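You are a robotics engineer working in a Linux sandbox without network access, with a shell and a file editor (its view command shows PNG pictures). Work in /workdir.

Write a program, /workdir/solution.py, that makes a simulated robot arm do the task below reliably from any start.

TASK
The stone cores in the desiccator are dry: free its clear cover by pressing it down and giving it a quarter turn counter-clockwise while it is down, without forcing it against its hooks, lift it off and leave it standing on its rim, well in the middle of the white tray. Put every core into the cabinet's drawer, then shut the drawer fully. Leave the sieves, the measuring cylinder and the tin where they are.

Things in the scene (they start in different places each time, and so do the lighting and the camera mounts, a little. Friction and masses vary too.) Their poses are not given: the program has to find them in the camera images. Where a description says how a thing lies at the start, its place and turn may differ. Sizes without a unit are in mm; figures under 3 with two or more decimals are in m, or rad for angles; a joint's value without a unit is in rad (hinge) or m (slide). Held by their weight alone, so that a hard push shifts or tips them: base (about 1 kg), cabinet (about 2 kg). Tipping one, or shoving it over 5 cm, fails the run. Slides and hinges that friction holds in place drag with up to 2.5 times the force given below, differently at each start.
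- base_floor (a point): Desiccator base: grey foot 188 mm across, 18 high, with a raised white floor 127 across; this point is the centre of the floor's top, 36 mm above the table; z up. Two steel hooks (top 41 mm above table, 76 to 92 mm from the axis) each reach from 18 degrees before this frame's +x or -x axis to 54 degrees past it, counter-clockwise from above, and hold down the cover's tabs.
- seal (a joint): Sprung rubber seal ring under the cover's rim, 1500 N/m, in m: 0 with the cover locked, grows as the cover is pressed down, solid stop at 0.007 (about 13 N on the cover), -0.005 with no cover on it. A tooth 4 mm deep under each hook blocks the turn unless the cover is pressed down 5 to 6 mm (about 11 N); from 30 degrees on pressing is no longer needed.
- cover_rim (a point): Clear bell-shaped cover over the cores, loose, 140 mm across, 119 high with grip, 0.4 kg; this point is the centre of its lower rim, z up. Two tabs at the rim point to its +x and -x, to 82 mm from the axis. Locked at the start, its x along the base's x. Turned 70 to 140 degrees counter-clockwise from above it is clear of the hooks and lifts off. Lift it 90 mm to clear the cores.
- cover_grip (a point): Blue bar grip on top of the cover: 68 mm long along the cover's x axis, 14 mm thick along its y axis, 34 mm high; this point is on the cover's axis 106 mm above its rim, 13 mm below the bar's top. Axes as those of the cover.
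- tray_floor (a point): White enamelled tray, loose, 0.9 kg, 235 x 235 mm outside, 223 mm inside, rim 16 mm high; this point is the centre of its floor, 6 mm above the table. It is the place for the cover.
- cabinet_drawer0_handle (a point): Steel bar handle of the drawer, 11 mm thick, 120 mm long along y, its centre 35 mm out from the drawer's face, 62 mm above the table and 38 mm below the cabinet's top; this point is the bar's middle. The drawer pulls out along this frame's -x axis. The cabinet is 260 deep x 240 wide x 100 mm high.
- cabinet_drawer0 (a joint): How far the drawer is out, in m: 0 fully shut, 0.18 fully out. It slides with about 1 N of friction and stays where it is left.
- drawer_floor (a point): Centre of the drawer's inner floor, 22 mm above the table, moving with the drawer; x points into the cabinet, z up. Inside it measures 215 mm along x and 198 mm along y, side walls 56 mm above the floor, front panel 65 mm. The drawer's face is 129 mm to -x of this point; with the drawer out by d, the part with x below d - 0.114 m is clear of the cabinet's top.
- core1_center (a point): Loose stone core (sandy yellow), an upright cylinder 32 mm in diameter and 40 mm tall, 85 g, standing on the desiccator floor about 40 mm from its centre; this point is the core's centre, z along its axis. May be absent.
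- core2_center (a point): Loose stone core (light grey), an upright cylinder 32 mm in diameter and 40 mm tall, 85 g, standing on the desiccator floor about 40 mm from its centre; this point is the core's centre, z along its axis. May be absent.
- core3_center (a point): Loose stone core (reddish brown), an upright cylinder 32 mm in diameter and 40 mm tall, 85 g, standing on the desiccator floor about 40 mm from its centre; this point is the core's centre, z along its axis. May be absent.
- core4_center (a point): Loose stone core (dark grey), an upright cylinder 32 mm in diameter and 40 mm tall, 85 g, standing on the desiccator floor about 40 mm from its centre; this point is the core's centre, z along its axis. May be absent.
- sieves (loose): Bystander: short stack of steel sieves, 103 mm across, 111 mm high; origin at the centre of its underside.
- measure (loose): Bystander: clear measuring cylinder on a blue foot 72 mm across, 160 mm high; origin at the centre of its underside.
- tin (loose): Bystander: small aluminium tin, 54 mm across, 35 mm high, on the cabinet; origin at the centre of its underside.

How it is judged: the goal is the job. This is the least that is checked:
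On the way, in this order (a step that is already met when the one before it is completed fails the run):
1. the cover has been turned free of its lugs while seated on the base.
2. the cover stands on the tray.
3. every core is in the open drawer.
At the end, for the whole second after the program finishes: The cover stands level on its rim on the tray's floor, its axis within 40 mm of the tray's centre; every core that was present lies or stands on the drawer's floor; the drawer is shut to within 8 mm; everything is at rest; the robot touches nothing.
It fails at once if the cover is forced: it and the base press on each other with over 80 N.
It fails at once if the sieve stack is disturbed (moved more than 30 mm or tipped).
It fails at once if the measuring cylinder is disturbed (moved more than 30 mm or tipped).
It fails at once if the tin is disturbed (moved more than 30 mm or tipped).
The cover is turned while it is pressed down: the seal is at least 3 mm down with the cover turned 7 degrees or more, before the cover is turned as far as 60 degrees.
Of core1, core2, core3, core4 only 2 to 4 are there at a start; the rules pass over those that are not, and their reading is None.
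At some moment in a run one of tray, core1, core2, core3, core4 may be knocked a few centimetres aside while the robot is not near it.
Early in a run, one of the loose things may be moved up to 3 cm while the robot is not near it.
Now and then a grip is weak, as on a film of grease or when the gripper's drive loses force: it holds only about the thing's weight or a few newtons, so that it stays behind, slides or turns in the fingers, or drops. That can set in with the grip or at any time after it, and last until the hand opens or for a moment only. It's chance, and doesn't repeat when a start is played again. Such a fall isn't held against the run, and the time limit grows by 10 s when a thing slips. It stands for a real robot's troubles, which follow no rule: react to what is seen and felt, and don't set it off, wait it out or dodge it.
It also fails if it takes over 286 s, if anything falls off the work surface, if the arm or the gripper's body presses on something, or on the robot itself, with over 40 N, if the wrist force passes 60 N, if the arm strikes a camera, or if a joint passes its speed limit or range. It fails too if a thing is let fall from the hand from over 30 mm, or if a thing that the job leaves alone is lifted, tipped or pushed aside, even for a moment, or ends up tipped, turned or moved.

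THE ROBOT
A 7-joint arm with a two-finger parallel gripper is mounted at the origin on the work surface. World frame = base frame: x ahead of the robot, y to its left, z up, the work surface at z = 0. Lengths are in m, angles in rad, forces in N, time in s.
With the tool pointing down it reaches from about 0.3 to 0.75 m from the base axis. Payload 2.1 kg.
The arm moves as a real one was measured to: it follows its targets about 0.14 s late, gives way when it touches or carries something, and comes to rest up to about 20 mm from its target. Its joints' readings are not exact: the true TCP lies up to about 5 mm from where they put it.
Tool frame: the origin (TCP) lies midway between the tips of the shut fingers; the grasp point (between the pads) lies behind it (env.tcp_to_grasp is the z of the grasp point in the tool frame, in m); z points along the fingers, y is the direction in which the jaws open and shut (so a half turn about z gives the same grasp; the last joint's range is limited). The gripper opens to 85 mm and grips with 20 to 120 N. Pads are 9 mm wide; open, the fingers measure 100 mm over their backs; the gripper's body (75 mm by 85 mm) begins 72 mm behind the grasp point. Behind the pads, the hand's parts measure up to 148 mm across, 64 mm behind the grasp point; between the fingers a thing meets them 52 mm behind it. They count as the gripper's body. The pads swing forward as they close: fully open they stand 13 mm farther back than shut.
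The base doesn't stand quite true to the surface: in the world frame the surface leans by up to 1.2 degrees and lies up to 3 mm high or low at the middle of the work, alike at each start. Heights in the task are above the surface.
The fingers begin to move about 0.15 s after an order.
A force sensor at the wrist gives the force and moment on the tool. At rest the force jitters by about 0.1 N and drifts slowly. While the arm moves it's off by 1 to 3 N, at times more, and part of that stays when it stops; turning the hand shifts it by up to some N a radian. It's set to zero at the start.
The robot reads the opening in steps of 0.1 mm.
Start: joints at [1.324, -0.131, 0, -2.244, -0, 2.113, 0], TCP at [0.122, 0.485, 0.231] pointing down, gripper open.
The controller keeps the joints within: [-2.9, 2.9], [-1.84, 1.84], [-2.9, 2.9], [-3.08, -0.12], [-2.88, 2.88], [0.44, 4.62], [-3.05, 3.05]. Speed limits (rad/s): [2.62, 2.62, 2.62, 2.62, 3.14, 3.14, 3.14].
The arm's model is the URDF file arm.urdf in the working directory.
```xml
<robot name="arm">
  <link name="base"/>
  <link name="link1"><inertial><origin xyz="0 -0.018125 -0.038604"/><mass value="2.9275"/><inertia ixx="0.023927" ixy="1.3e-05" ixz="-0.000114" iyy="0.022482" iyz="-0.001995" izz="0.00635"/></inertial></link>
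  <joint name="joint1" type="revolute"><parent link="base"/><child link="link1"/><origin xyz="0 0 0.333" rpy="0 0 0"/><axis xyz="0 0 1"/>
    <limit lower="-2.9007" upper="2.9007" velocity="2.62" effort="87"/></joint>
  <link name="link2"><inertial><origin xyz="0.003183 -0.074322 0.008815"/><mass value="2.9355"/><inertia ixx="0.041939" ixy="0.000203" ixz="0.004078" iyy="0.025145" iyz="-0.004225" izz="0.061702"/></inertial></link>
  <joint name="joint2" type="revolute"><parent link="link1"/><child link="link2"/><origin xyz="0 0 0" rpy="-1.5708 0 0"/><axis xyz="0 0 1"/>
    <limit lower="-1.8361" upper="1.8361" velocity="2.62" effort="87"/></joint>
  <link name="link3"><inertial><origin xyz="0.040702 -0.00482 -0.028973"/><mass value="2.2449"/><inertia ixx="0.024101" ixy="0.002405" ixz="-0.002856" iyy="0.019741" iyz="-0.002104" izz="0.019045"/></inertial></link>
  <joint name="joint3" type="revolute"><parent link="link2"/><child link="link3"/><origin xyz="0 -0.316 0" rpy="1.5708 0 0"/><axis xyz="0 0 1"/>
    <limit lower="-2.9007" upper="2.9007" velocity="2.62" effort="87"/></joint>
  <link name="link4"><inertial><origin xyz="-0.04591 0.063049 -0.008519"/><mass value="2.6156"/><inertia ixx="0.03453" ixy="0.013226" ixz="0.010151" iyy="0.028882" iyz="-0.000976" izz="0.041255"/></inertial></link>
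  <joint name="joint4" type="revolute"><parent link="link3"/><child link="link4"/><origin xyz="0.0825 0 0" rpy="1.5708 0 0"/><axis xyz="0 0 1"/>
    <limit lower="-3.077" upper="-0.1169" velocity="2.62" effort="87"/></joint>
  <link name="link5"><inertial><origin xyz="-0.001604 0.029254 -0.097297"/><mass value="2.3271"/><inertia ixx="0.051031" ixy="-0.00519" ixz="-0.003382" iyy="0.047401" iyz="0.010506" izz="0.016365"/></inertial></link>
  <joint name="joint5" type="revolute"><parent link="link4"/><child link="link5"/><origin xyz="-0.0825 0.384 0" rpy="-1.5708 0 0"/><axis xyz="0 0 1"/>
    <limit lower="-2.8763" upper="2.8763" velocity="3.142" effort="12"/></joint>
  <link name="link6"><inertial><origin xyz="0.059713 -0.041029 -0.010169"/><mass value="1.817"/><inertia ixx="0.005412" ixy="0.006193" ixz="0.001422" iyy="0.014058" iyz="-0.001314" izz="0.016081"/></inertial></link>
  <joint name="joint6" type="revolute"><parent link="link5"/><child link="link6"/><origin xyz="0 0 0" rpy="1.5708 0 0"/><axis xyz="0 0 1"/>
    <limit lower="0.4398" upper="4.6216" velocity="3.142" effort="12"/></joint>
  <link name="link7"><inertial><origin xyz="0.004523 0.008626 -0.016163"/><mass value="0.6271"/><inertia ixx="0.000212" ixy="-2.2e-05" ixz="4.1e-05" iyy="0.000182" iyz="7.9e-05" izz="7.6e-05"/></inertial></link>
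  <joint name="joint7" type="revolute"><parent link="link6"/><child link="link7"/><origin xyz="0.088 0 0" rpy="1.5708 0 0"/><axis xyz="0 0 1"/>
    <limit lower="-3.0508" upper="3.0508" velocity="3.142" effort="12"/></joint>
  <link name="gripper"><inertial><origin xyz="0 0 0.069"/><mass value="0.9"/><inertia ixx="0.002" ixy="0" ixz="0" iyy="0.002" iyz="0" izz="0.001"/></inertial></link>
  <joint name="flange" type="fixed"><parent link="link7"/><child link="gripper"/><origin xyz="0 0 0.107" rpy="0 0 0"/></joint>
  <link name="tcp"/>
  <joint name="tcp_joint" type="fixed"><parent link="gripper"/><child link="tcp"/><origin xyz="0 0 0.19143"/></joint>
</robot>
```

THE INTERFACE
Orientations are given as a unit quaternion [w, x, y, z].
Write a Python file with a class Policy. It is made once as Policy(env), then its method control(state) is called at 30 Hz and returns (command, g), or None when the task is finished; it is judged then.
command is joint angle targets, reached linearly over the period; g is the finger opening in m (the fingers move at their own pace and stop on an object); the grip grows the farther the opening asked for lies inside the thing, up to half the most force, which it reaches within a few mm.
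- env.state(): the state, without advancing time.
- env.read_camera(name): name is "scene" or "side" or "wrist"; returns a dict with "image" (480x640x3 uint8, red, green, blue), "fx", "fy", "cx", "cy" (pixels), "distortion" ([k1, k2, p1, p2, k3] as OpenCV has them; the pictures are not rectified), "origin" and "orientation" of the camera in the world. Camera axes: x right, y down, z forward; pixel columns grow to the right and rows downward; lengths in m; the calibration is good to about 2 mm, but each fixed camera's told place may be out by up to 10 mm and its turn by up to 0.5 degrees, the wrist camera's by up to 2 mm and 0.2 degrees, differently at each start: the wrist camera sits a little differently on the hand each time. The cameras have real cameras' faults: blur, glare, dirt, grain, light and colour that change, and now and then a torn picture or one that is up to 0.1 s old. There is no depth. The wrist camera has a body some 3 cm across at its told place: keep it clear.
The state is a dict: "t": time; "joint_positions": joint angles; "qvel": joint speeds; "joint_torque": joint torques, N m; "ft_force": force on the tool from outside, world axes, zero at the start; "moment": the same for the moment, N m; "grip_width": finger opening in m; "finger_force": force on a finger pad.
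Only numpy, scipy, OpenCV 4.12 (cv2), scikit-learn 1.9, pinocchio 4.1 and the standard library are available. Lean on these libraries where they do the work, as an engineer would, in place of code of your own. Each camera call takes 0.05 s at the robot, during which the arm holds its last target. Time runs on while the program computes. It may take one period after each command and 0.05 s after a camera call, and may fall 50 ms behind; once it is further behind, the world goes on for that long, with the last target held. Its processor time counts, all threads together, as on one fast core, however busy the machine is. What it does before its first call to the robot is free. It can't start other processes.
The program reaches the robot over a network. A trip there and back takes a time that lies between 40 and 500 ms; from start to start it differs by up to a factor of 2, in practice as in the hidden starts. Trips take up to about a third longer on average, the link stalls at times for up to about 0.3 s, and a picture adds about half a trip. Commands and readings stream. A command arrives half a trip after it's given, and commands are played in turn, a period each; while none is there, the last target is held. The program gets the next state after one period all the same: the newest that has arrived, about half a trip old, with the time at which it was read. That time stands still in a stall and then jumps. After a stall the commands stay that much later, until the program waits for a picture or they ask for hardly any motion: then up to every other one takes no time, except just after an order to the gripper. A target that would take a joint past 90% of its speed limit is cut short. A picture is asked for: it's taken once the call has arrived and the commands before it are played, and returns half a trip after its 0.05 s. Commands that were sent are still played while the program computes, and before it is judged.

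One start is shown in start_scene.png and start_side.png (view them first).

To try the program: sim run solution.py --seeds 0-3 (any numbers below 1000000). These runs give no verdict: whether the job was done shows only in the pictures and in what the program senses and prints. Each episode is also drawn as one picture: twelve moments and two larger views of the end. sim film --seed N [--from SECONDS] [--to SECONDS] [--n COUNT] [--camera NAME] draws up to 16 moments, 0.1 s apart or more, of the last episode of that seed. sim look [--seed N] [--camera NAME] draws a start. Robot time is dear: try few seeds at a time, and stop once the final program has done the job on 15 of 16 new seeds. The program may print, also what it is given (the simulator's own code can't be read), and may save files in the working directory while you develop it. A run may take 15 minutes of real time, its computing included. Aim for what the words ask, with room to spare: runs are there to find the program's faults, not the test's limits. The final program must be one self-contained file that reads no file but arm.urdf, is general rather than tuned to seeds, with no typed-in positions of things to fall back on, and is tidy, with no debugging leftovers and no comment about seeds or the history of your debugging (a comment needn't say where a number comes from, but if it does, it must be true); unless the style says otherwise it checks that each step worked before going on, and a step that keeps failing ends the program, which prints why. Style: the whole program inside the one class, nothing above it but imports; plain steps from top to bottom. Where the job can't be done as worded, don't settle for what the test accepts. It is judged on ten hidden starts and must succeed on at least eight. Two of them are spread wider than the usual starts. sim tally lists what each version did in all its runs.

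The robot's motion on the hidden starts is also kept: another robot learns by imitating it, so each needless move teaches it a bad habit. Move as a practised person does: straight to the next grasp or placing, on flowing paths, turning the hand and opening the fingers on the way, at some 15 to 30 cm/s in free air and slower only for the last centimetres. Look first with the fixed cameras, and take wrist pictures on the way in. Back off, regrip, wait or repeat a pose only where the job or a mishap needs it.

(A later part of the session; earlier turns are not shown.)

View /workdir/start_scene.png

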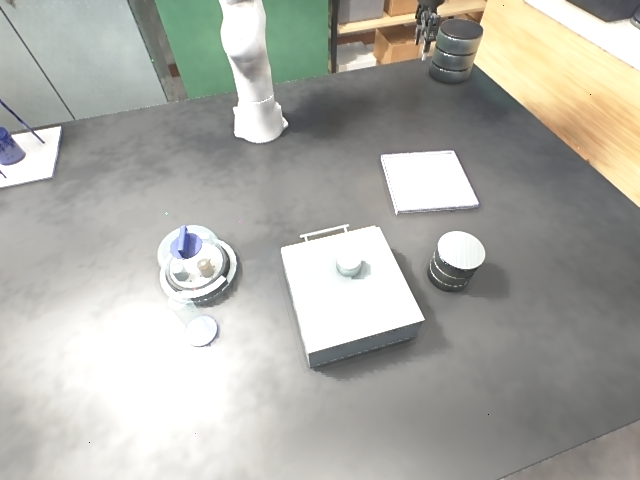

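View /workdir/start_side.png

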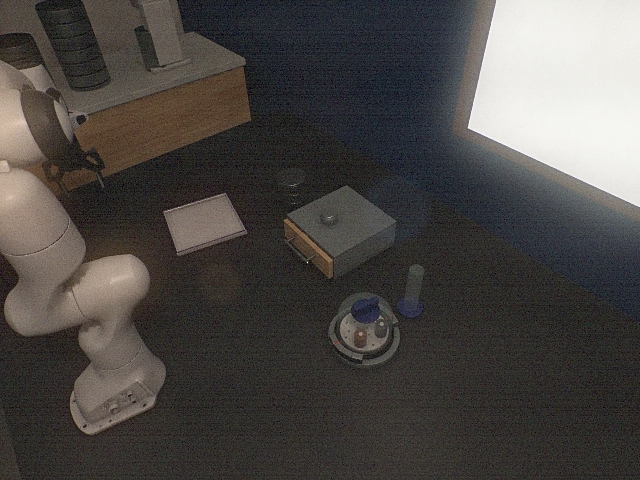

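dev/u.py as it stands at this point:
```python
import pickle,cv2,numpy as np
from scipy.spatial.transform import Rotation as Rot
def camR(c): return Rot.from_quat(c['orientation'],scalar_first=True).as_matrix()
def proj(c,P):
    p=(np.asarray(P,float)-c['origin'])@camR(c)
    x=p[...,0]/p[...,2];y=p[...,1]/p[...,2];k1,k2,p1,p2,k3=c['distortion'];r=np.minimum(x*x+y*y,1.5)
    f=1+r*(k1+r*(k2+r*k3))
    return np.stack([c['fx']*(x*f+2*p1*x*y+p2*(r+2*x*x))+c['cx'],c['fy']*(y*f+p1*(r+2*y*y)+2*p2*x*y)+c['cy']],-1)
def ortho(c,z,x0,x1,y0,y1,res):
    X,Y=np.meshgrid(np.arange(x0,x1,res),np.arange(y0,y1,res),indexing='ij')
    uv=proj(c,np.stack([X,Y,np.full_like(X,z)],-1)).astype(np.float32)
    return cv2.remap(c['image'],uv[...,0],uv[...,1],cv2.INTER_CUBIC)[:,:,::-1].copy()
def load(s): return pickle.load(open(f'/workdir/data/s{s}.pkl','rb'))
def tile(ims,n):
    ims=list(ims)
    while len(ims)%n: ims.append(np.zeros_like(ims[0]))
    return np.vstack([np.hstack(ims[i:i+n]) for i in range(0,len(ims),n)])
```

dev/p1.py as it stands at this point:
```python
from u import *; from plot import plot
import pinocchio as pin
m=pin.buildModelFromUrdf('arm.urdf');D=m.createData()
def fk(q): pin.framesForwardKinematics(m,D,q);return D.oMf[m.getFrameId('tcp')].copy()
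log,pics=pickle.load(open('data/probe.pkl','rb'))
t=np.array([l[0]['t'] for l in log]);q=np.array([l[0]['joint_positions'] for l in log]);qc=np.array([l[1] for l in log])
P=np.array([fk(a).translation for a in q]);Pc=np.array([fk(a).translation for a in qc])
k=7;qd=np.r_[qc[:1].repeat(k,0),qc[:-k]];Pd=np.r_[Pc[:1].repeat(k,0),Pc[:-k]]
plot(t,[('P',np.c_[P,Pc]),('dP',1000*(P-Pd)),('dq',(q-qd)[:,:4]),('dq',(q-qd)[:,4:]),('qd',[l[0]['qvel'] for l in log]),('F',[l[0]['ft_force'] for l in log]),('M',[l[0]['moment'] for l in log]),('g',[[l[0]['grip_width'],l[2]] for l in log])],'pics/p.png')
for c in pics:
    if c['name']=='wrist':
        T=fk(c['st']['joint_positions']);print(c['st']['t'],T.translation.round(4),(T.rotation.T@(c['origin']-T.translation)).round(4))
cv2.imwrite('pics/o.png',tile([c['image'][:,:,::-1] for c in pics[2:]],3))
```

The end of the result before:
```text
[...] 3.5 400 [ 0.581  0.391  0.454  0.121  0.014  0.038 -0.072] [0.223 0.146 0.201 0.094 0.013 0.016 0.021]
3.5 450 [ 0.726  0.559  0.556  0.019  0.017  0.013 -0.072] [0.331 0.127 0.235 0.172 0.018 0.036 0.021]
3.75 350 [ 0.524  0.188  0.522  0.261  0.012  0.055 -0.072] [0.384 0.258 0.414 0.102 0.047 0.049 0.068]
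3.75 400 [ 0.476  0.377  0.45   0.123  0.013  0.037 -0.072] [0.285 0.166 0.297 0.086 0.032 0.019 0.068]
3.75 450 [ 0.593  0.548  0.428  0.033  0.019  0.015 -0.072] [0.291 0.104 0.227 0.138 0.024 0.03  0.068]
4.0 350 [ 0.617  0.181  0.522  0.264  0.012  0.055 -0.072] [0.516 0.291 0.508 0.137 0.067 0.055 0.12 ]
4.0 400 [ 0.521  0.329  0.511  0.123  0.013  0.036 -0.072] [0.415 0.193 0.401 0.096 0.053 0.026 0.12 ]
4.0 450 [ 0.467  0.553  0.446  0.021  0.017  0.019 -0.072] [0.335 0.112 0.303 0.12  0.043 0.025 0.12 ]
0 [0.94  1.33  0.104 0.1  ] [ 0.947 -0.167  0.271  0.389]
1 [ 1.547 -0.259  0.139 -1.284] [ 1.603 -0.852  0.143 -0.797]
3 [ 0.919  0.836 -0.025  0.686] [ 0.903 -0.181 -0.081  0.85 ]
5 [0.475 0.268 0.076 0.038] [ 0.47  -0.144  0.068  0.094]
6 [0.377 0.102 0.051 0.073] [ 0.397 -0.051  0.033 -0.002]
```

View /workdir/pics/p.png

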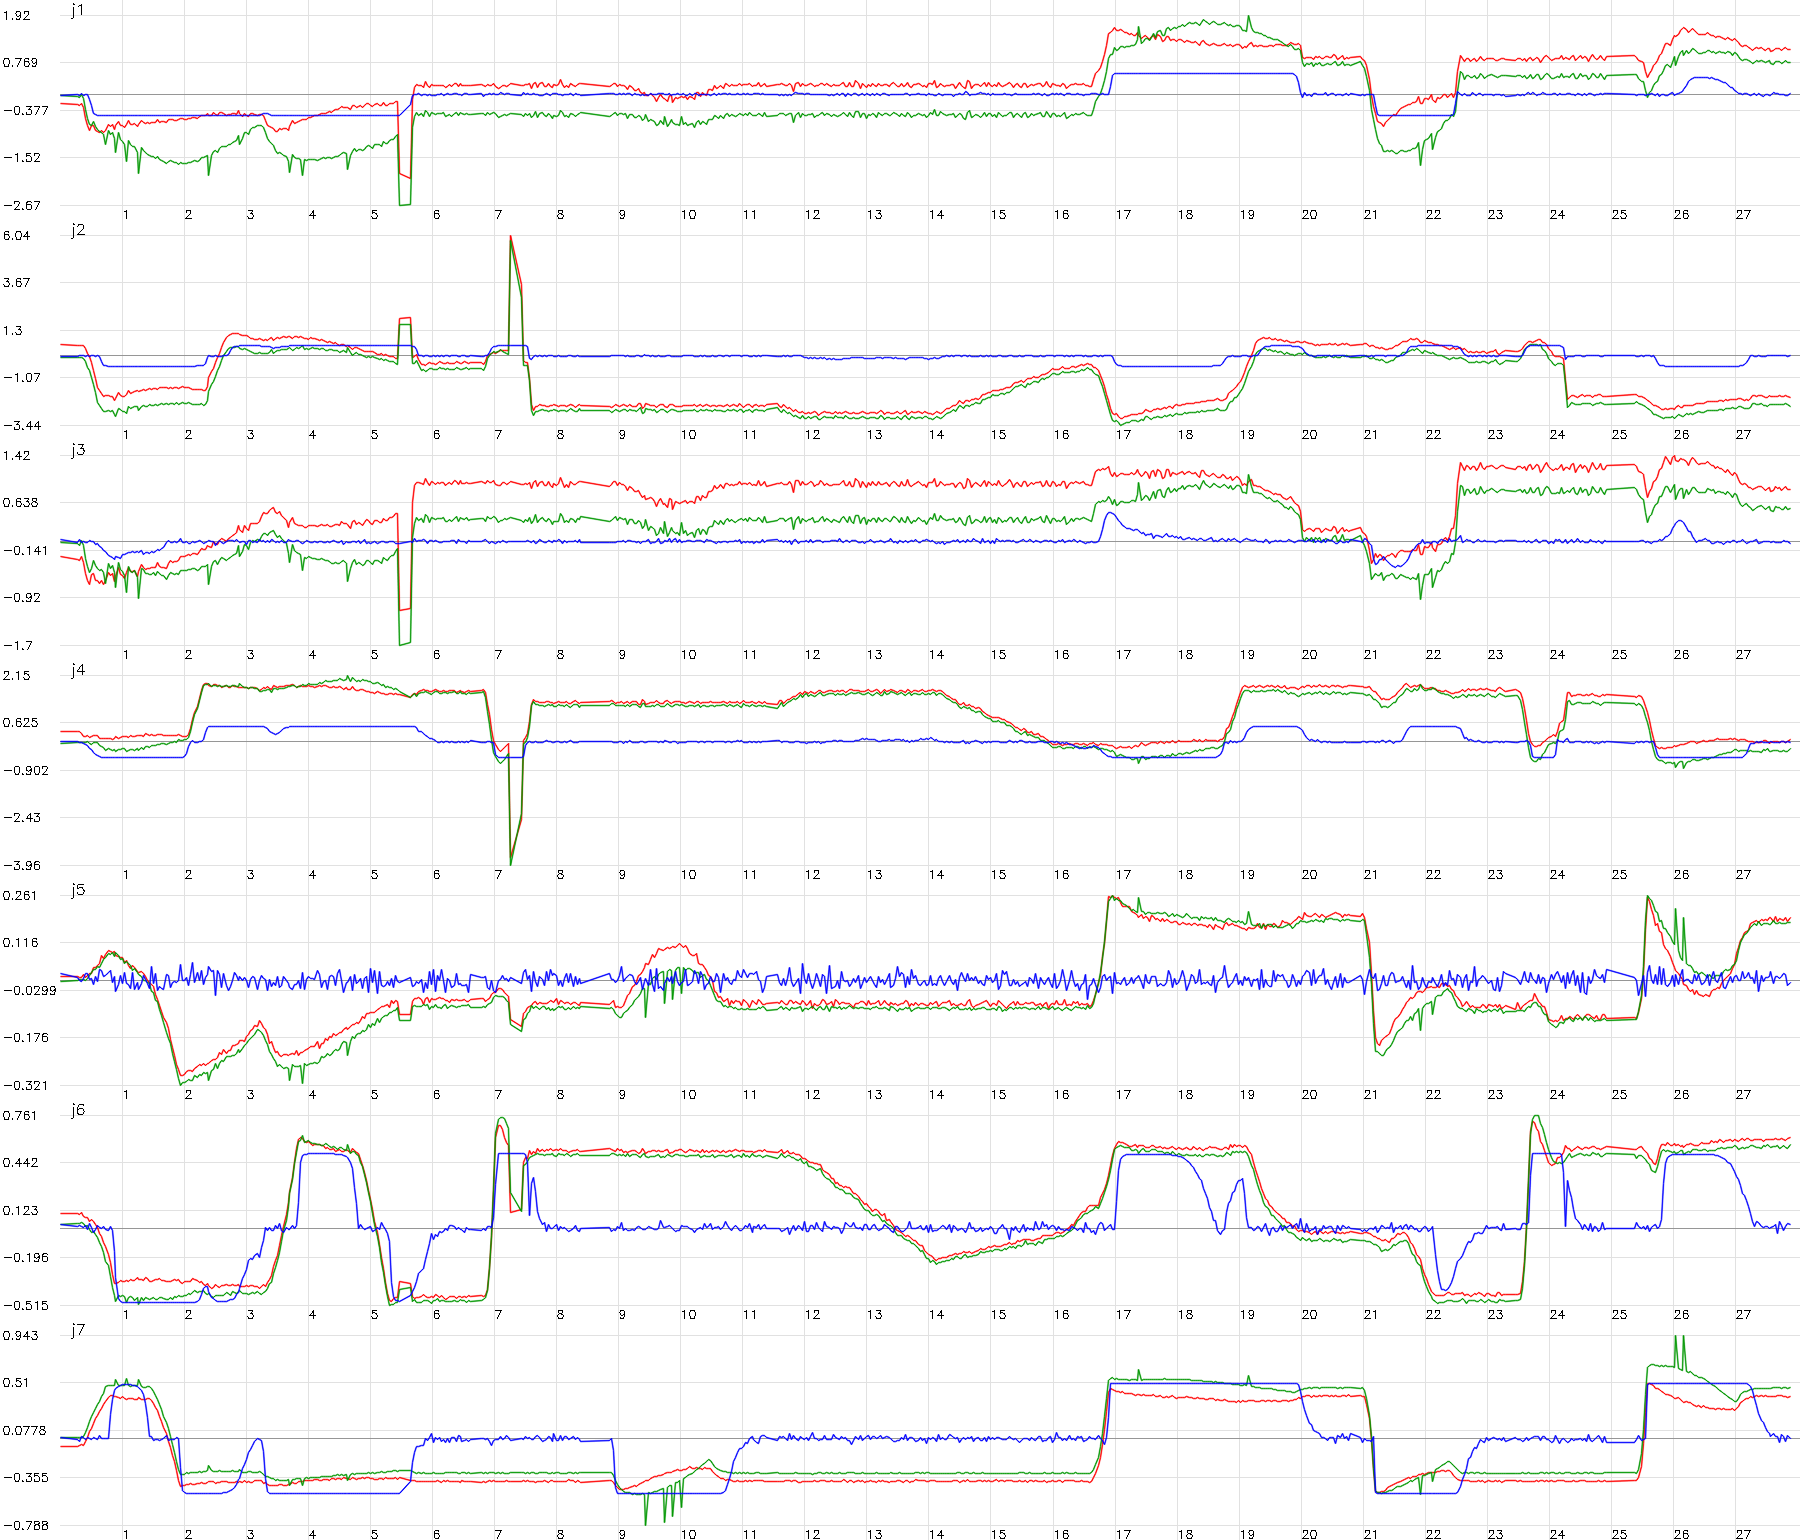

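```bash
cd /workdir; cat > dev/o2.py <<'E'
from u import *
log,pics=pickle.load(open('data/probe.pkl','rb'))
W=[c for c in pics if c['name']=='wrist']
ims=[]
def o(c,z,x,y,h,res):
    im=ortho(c,z,x-h,x+h-1e-9,y-h,y+h-1e-9,res);n=im.shape[0]
    cv2.putText(im,f'z={z} c={x},{y} res={res}',(5,15),0,.5,(0,0,255));return im
for c,z in [(W[3],0.036),(W[3],0.112),(W[3],0.145),(W[4],0.036),(W[4],0.112),(W[4],0.145)]: ims.append(o(c,z,0.548,-0.268,0.12,0.0004))
for c,z in [(W[6],0.1),(W[6],0.062),(W[7],0.087)]: ims.append(o(c,z,0.62,0.06,0.15,0.0005))
cv2.imwrite('pics/o.png',tile(ims,3))
E
python dev/o2.py
```

View /workdir/pics/o.png

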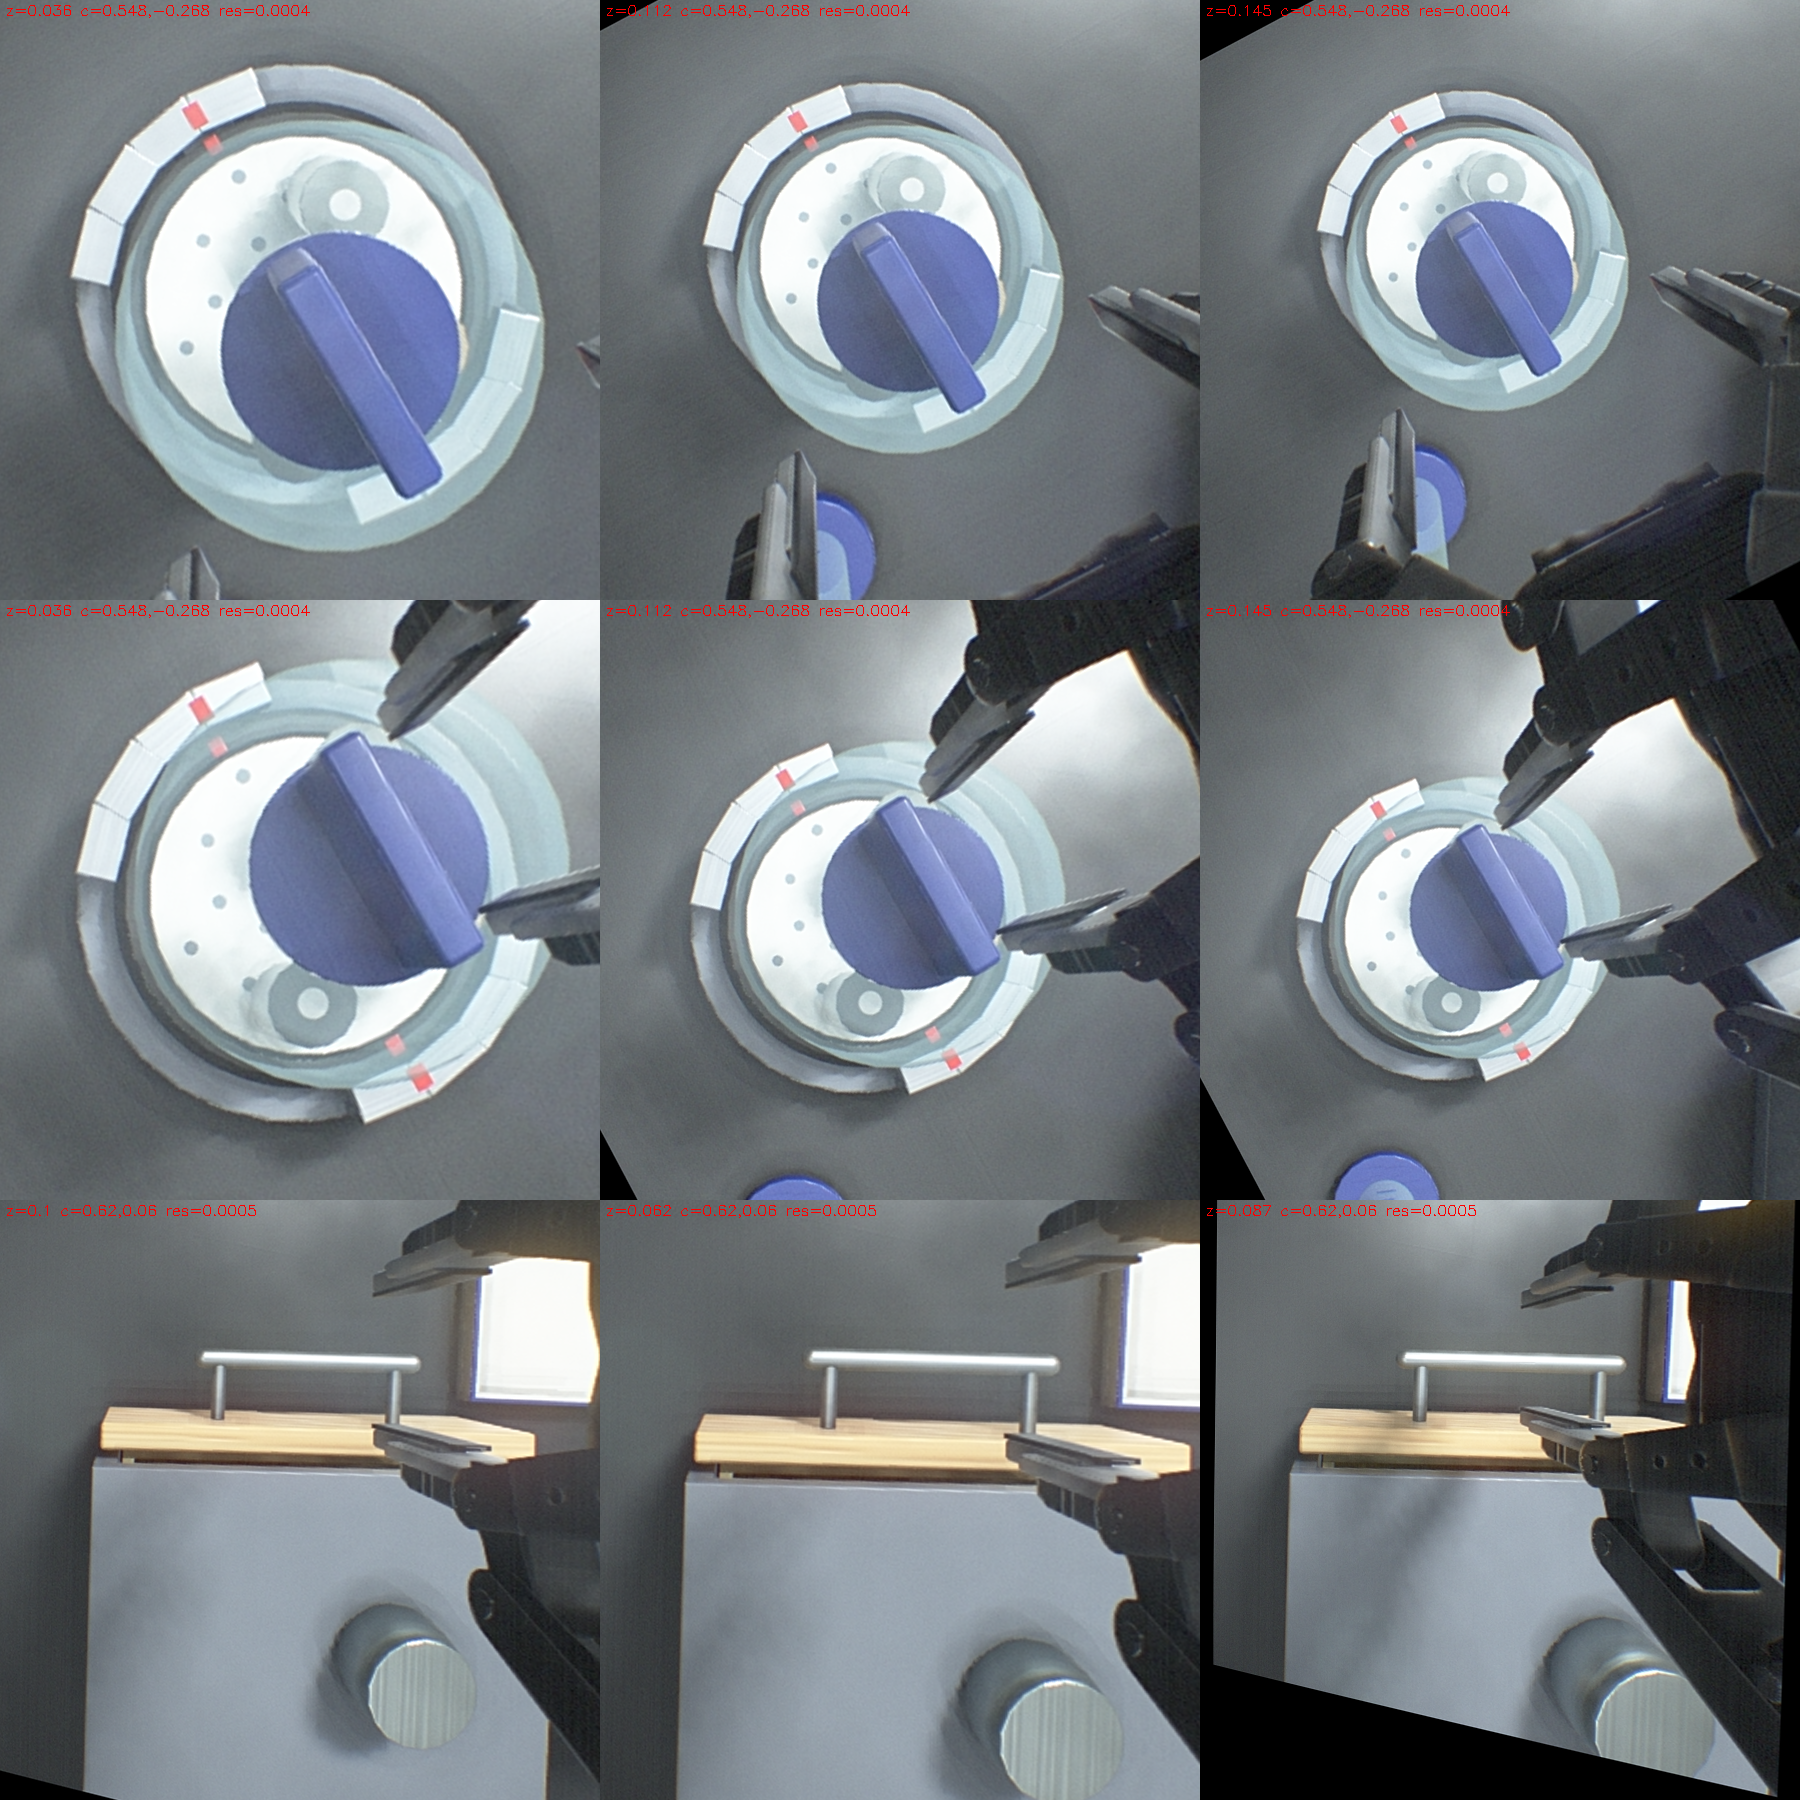

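```bash
cd /workdir; cat > dev/vis.py <<'E'
import cv2
import numpy as np
from scipy.spatial.transform import Rotation


class Vis:
    ANY, BRIGHT, BLUE, DARK = range(4)

    def prepare(self, view):
        rgb = np.sqrt(cv2.medianBlur(view["image"], 3).astype(np.float32) + 8)
        mix = np.float32([[0.33, 0.34, 0.33], [-0.6, -0.6, 1.2], [0.7, -0.7, 0]])
        view["colour"] = cv2.transform(rgb, mix)
        view["axes"] = Rotation.from_quat(view["orientation"], scalar_first=True).as_matrix()
        return view

    @staticmethod
    def project(view, points):
        p = (points - view["origin"]) @ view["axes"]
        depth = np.maximum(p[..., 2], 0.01)
        x, y = p[..., 0] / depth, p[..., 1] / depth
        k1, k2, p1, p2, k3 = view["distortion"]
        r = np.minimum(x * x + y * y, 1.5)
        k = 1 + r * (k1 + r * (k2 + r * k3))
        u = x * k + 2 * p1 * x * y + p2 * (r + 2 * x * x)
        v = y * k + 2 * p2 * x * y + p1 * (r + 2 * y * y)
        return np.stack([view["fx"] * u + view["cx"], view["fy"] * v + view["cy"]], -1)

    @staticmethod
    def sample(image, pixels):
        return cv2.remap(image, pixels.astype(np.float32), None, cv2.INTER_LINEAR, borderMode=cv2.BORDER_REPLICATE)

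    @staticmethod
    def circle(radius, z, kind, count, first=0, last=360):
        a = np.radians(np.linspace(first, last, count, endpoint=False))
        c, s = np.cos(a), np.sin(a)
        return np.c_[radius * c, radius * s, np.full(count, z), c, s, np.full(count, kind)]

    @staticmethod
    def line(start, end, z, kind, count):
        start, end = np.array(start, float), np.array(end, float)
        along = (end - start) / np.linalg.norm(end - start)
        xy = start + np.outer((np.arange(count) + 0.5) / count, end - start)
        return np.c_[xy, np.tile([z, along[1], -along[0], kind], (count, 1))]

    def box(self, x0, x1, half_y, z, kind, count_x, count_y):
        return np.r_[self.line((x0, -half_y), (x1, -half_y), z, kind, count_x), self.line((x1, -half_y), (x1, half_y), z, kind, count_y),
                     self.line((x1, half_y), (x0, half_y), z, kind, count_x), self.line((x0, half_y), (x0, -half_y), z, kind, count_y)]

    @staticmethod
    def placed(shape, pose):
        turn = Rotation.from_rotvec([0, 0, pose[3]]).as_matrix()
        return shape[:, :3] @ turn.T + pose[:3], shape[:, 3:5] @ turn[:, :2].T

    def scores(self, view, shape, centre, reach, step, yaws):
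        n = np.ceil(np.broadcast_to(reach, 2) / step).astype(int)
        rim = int(np.hypot(shape[:, 0], shape[:, 1]).max() / step) + 2
        x, y = np.meshgrid(*(centre[i] + step * np.arange(-n[i] - rim, n[i] + rim + 1) for i in (0, 1)), indexing="ij")
        pixels_per_step = step * view["fx"] / np.linalg.norm(view["origin"] - centre[:3])
        image = cv2.GaussianBlur(view["colour"], (0, 0), max(0.5 * pixels_per_step, 0.6))
        total = np.zeros((len(yaws), 2 * n[0] + 1, 2 * n[1] + 1), np.float32)
        for z in np.unique(shape[:, 2]):
            top = self.sample(image, self.project(view, np.dstack([x, y, np.full_like(x, centre[2] + z)])))
            gx, gy = (np.array(cv2.split(cv2.Sobel(top, -1, *d))) for d in ((0, 1), (1, 0)))
            power = gx * gx + gy * gy
            noise = 6 * np.median(power[:, ::4, ::4], (1, 2)) + 0.5
            maps = {}
            layer = shape[shape[:, 2] == z]
            for k, yaw in enumerate(yaws):
                points, normals = self.placed(layer, np.array([0, 0, 0, yaw]))
                cells = np.rint(points[:, :2] / step).astype(int) + rim
                sectors = np.rint(np.arctan2(normals[:, 1], normals[:, 0]) * 12 / np.pi).astype(int)
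                for (i, j), sector, kind in zip(cells, sectors, layer[:, 5].astype(int)):
                    key = sector % (12 if kind == self.ANY else 24), kind
                    if key not in maps:
                        c, s = np.float32([np.cos(sector * np.pi / 12), np.sin(sector * np.pi / 12)])
                        if kind == self.ANY:
                            agree = ((c * gx + s * gy) ** 2).sum(0) / (power.sum(0) + noise.sum())
                        else:
                            ch = int(kind == self.BLUE)
                            rise = (c * gx[ch] + s * gy[ch]) * (1 if kind == self.DARK else -1)
                            agree = np.maximum(rise, 0) ** 2 / (power[ch] + noise[ch])
                        maps[key] = agree * agree
                    total[k] += maps[key][i:i + total.shape[1], j:j + total.shape[2]]
        return total / len(shape)

    def search(self, views, shape, centre, reach, step, yaws=(0.0,)):
        total = 0
        for view in views:
            score = self.scores(view, shape, centre, reach, step, yaws)
            if len(views) > 1:
                score = np.array([(cv2.dilate(s, np.ones((3, 3))) + s) / 2 for s in score])
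            total = total + score / len(views)
        k, i, j = np.unravel_index(total.argmax(), total.shape)
        self.total=total
        xy = centre[:2] + step * (np.array([i, j]) - np.array(total.shape[1:]) // 2)
        return np.r_[xy, centre[2], yaws[k]], total[k, i, j]

    def fit(self, view, shape, pose, spread, ranges=(6, 4, 3, 2)):
        prior, pose = pose.copy(), pose.copy()
        kind = shape[:, 5, None]
        for reach in ranges:
            points, normals = self.placed(shape, pose)
            pixels = self.project(view, points)
            along = self.project(view, points + 1e-3 * np.cross([0, 0, 1], normals)) - pixels
            across = np.c_[-along[:, 1], along[:, 0]] / np.linalg.norm(along, axis=1)[:, None]
            offsets = np.arange(-reach - 1, reach + 1.1, 0.5)
            ray = pixels[:, None] + offsets[:, None] * across[:, None]
            side = np.c_[across[:, 1], -across[:, 0]][:, None]
            profile = sum(self.sample(view["colour"], ray + k * side) for k in (-1.5, 0, 1.5)) / 3
            rise = profile[:, 4:] + profile[:, 3:-1] - profile[:, 1:-3] - profile[:, :-4]
            offsets = offsets[2:-2]
            strength = np.select([kind == self.BRIGHT, kind == self.BLUE, kind == self.DARK],
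                                 [-rise[..., 0], -rise[..., 1], rise[..., 0]], np.linalg.norm(rise, axis=2))
            inner = strength[:, 1:-1]
            peaks = (inner >= strength[:, :-2]) & (inner > strength[:, 2:]) & (inner > 0.35)
            merit = peaks * inner * np.exp(-0.5 * (offsets[1:-1] / reach) ** 2)
            best, rows = merit.argmax(1) + 1, np.arange(len(shape))
            a, b, c = (strength[rows, best + k] for k in (-1, 0, 1))
            gap = offsets[best] + 0.25 * (c - a) / np.maximum(2 * b - a - c, 1e-6)
            weight = peaks.any(1) * np.clip(b / 1.5, 0, 1) * ((pixels > 3) & (pixels < [636, 476])).all(1)
            slope = np.stack([((self.project(view, self.placed(shape, pose + d)[0]) - pixels) * across).sum(1)
                              for d in 1e-4 * np.eye(4)], 1) / 1e-4
            change = np.zeros(4)
            for scale in (reach, reach / 2, reach / 3, reach / 4):
                w = weight / (1 + ((gap - slope @ change) / scale) ** 2) ** 2
                change = np.linalg.solve(slope.T * w @ slope + np.diag(np.power(spread, -2.0)),
                                         slope.T @ (w * gap) + (prior - pose) / np.square(spread))
            pose += change
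        self.res=gap-slope@change; self.w=weight; self.pxm=np.linalg.norm(along,axis=1)
        return pose, np.mean((weight > 0) & (abs(gap - slope @ change) < 1.2))
E
cat > dev/t1.py <<'E'
from u import *; from vis import Vis; import time
cv2.setNumThreads(1)
np.set_printoptions(precision=3,suppress=True,linewidth=160)
V=Vis()
des=np.r_[V.circle(.037,.107,V.BLUE,24),V.circle(.094,.018,V.ANY,16),V.circle(.0635,.036,V.BRIGHT,16)]
tray=V.box(-.115,.115,.115,.012,V.BRIGHT,8,8)
cab=V.box(-.122,.122,.119,.1,V.ANY,10,10)
sv=V.circle(.0515,.111,V.ANY,24)
cy=V.circle(.036,.005,V.BLUE,24)
bar=np.r_[V.circle(.037,.107,V.BLUE,16),V.box(-.034,.034,.007,.14,V.ANY,10,2)]
def draw(im,v,sh,p,col):
    for u in V.project(v,V.placed(sh,p)[0]): cv2.circle(im,(int(u[0]*16),int(u[1]*16)),16,col,-1,cv2.LINE_AA,4)
ims=[]
for s in range(24):
    d=load(s);vs=[V.prepare(d[c][0]) for c in ['scene','side']];t0=time.process_time();out=[]
    C=np.array([.5,0,0]);R=(.3,.62)
    for sh,yaws in [(des,[0]),(tray,np.radians(np.arange(0,90,5))),(cab,np.radians(np.arange(-40,41,4))),(sv,[0]),(cy,[0])]:
        p,sc=V.search(vs,sh,C+[.15*(sh is cab),0,0],R,.006,yaws)
        m=V.total.max(0);i,j=np.unravel_index(m.argmax(),m.shape);m[max(i-8,0):i+9,max(j-8,0):j+9]=0
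        out.append((sh,p,sc,m.max()))
    yaws=np.radians(np.arange(-90,90,5))
    b=sum(V.scores(v,bar,out[0][1],.016,.002,yaws).max((1,2)) for v in vs)
    out[0][1][3]=yaws[b.argmax()]
    print(s,'%.2f'%(time.process_time()-t0),*['%s %.2f/%.2f'%(p[[0,1,3]],a,b) for _,p,a,b in out])
    out.append((bar,out[0][1],0,0))
    for v in vs:
        im=v['image'][:,:,::-1].copy()
        for (sh,p,*_),col in zip(out,[(0,0,255),(0,160,0),(0,200,255),(255,0,255),(255,255,0),(0,255,0)]): draw(im,v,sh,p,col)
        ims.append(im[120:440,60:540] if v is vs[0] else im[140:460,100:580])
cv2.imwrite('pics/o.png',tile(ims[:24],4));cv2.imwrite('pics/p.png',tile(ims[24:],4))
E
python dev/t1.py
```

View /workdir/pics/o.png

```text
0 0.27 [ 0.464  0.414 -0.524] 0.49/0.24 [ 0.392 -0.306  0.262] 0.85/0.39 [ 0.686 -0.006  0.07 ] 0.87/0.44 [0.692 0.258 0.   ] 0.57/0.47 [ 0.716 -0.318  0.   ] 0.90/0.40
1 0.27 [ 0.548 -0.27   0.524] 0.72/0.25 [0.47  0.318 1.484] 0.85/0.43 [ 0.728  0.06  -0.07 ] 0.80/0.44 [0.704 0.306 0.   ] 0.73/0.62 [ 0.728 -0.306  0.   ] 0.93/0.44
2 0.25 [ 0.488  0.408 -0.436] 0.59/0.27 [ 0.41  -0.408  0.785] 0.84/0.39 [0.794 0.042 0.   ] 0.91/0.51 [0.758 0.318 0.   ] 0.94/0.57 [ 0.734 -0.27   0.   ] 0.84/0.42
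3 0.24 [ 0.464 -0.378  0.087] 0.68/0.23 [0.374 0.252 1.396] 0.87/0.45 [0.698 0.072 0.   ] 0.87/0.48 [0.764 0.288 0.   ] 0.89/0.56 [ 0.746 -0.264  0.   ] 0.91/0.50
4 0.25 [ 0.458  0.462 -0.524] 0.58/0.25 [ 0.476 -0.252  1.047] 0.81/0.39 [ 0.746 -0.024  0.   ] 0.84/0.44 [0.758 0.27  0.   ] 0.75/0.59 [ 0.668 -0.3    0.   ] 0.86/0.42
5 0.22 [ 0.38  -0.3   -0.262] 0.56/0.25 [0.464 0.42  0.698] 0.83/0.41 [ 0.734 -0.018  0.   ] 0.88/0.44 [0.734 0.276 0.   ] 0.63/0.55 [ 0.758 -0.258  0.   ] 0.85/0.46
6 0.23 [ 0.566  0.246 -0.087] 0.61/0.23 [ 0.5   -0.36   0.175] 0.85/0.35 [ 0.746 -0.018 -0.07 ] 0.83/0.45 [0.752 0.348 0.   ] 0.85/0.62 [ 0.686 -0.276  0.   ] 0.86/0.41
7 0.22 [ 0.536 -0.348 -0.349] 0.59/0.29 [0.5   0.408 0.96 ] 0.92/0.38 [ 0.71 -0.03 -0.07] 0.90/0.44 [0.74 0.27 0.  ] 0.93/0.59 [ 0.686 -0.264  0.   ] 0.55/0.43
8 0.22 [0.38  0.312 0.349] 0.63/0.21 [ 0.47  -0.384  1.396] 0.82/0.41 [ 0.674  0.024 -0.07 ] 0.76/0.44 [0.386 0.312 0.   ] 0.66/0.63 [ 0.686 -0.258  0.   ] 0.69/0.46
9 0.24 [ 0.368 -0.396  0.349] 0.69/0.25 [0.5   0.372 0.785] 0.84/0.41 [ 0.656 -0.024 -0.07 ] 0.91/0.47 [ 0.362 -0.378  0.   ] 0.61/0.54 [ 0.722 -0.282  0.   ] 0.93/0.48
10 0.22 [ 0.494  0.402 -0.349] 0.58/0.25 [ 0.374 -0.276  0.873] 0.89/0.37 [ 0.794 -0.024  0.   ] 0.84/0.47 [0.71 0.3  0.  ] 0.76/0.55 [ 0.716 -0.246  0.   ] 0.90/0.37
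11 0.22 [ 0.404  0.306 -0.524] 0.56/0.24 [ 0.446 -0.42   1.309] 0.80/0.42 [ 0.71 -0.12  0.07] 0.83/0.45 [0.734 0.258 0.   ] 0.89/0.62 [ 0.686 -0.342  0.   ] 0.85/0.45
12 0.24 [ 0.524 -0.252 -0.436] 0.69/0.25 [0.362 0.354 0.087] 0.84/0.47 [ 0.746  0.072 -0.07 ] 0.83/0.43 [0.758 0.294 0.   ] 0.70/0.66 [ 0.752 -0.252  0.   ] 0.92/0.51
13 0.22 [ 0.362 -0.306 -0.262] 0.69/0.25 [0.38  0.354 0.873] 0.92/0.37 [ 0.752 -0.126 -0.07 ] 0.93/0.49 [0.728 0.324 0.   ] 0.88/0.64 [ 0.704 -0.306  0.   ] 0.89/0.49
14 0.22 [ 0.44  -0.354  0.436] 0.65/0.21 [0.392 0.276 0.524] 0.87/0.41 [0.77  0.036 0.   ] 0.79/0.41 [0.71  0.294 0.   ] 0.74/0.56 [ 0.752 -0.276  0.   ] 0.90/0.42
15 0.22 [ 0.458  0.42  -0.524] 0.65/0.27 [ 0.596 -0.378  1.309] 0.97/0.43 [ 0.746 -0.012  0.   ] 0.91/0.47 [0.71  0.306 0.   ] 0.79/0.65 [ 0.758 -0.234  0.   ] 0.94/0.43
16 0.23 [ 0.452 -0.33  -0.175] 0.65/0.22 [0.512 0.342 0.175] 0.93/0.44 [ 0.734 -0.09  -0.07 ] 0.90/0.48 [0.776 0.27  0.   ] 0.81/0.63 [ 0.752 -0.306  0.   ] 0.85/0.45
17 0.15 [ 0.386  0.27  -0.175] 0.60/0.24 [ 0.392 -0.48   0.087] 0.84/0.37 [ 0.728  0.024 -0.07 ] 0.82/0.42 [0.374 0.27  0.   ] 0.56/0.43 [ 0.698 -0.312  0.   ] 0.90/0.40
18 0.15 [ 0.62  -0.228 -0.524] 0.69/0.26 [0.53  0.426 0.785] 0.85/0.37 [0.746 0.042 0.07 ] 0.90/0.44 [0.74  0.324 0.   ] 0.68/0.66 [ 0.746 -0.324  0.   ] 0.91/0.45
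19 0.14 [ 0.5   -0.426 -0.524] 0.60/0.26 [0.356 0.402 1.396] 0.93/0.40 [0.794 0.072 0.   ] 0.93/0.46 [0.734 0.324 0.   ] 0.91/0.59 [ 0.746 -0.294  0.   ] 0.90/0.48
20 0.16 [ 0.476 -0.414  0.   ] 0.56/0.27 [0.56  0.432 0.873] 0.85/0.42 [ 0.728 -0.078 -0.07 ] 0.92/0.46 [0.698 0.294 0.   ] 0.76/0.51 [ 0.674 -0.294  0.   ] 0.90/0.49
21 0.17 [ 0.59   0.24  -0.436] 0.59/0.21 [ 0.374 -0.366  0.524] 0.80/0.44 [ 0.704 -0.048  0.07 ] 0.73/0.39 [0.788 0.318 0.   ] 0.56/0.55 [ 0.722 -0.306  0.   ] 0.59/0.37
22 0.21 [ 0.446 -0.288  0.175] 0.66/0.27 [0.458 0.33  1.484] 0.94/0.42 [ 0.704 -0.036  0.   ] 0.93/0.47 [0.734 0.318 0.   ] 0.97/0.56 [ 0.716 -0.288  0.   ] 0.91/0.47
23 0.18 [ 0.506  0.324 -0.436] 0.66/0.25 [ 0.47  -0.396  1.222] 0.93/0.37 [ 0.68  -0.096 -0.07 ] 0.90/0.48 [0.716 0.258 0.   ] 0.71/0.66 [ 0.728 -0.288  0.   ] 0.94/0.48
```

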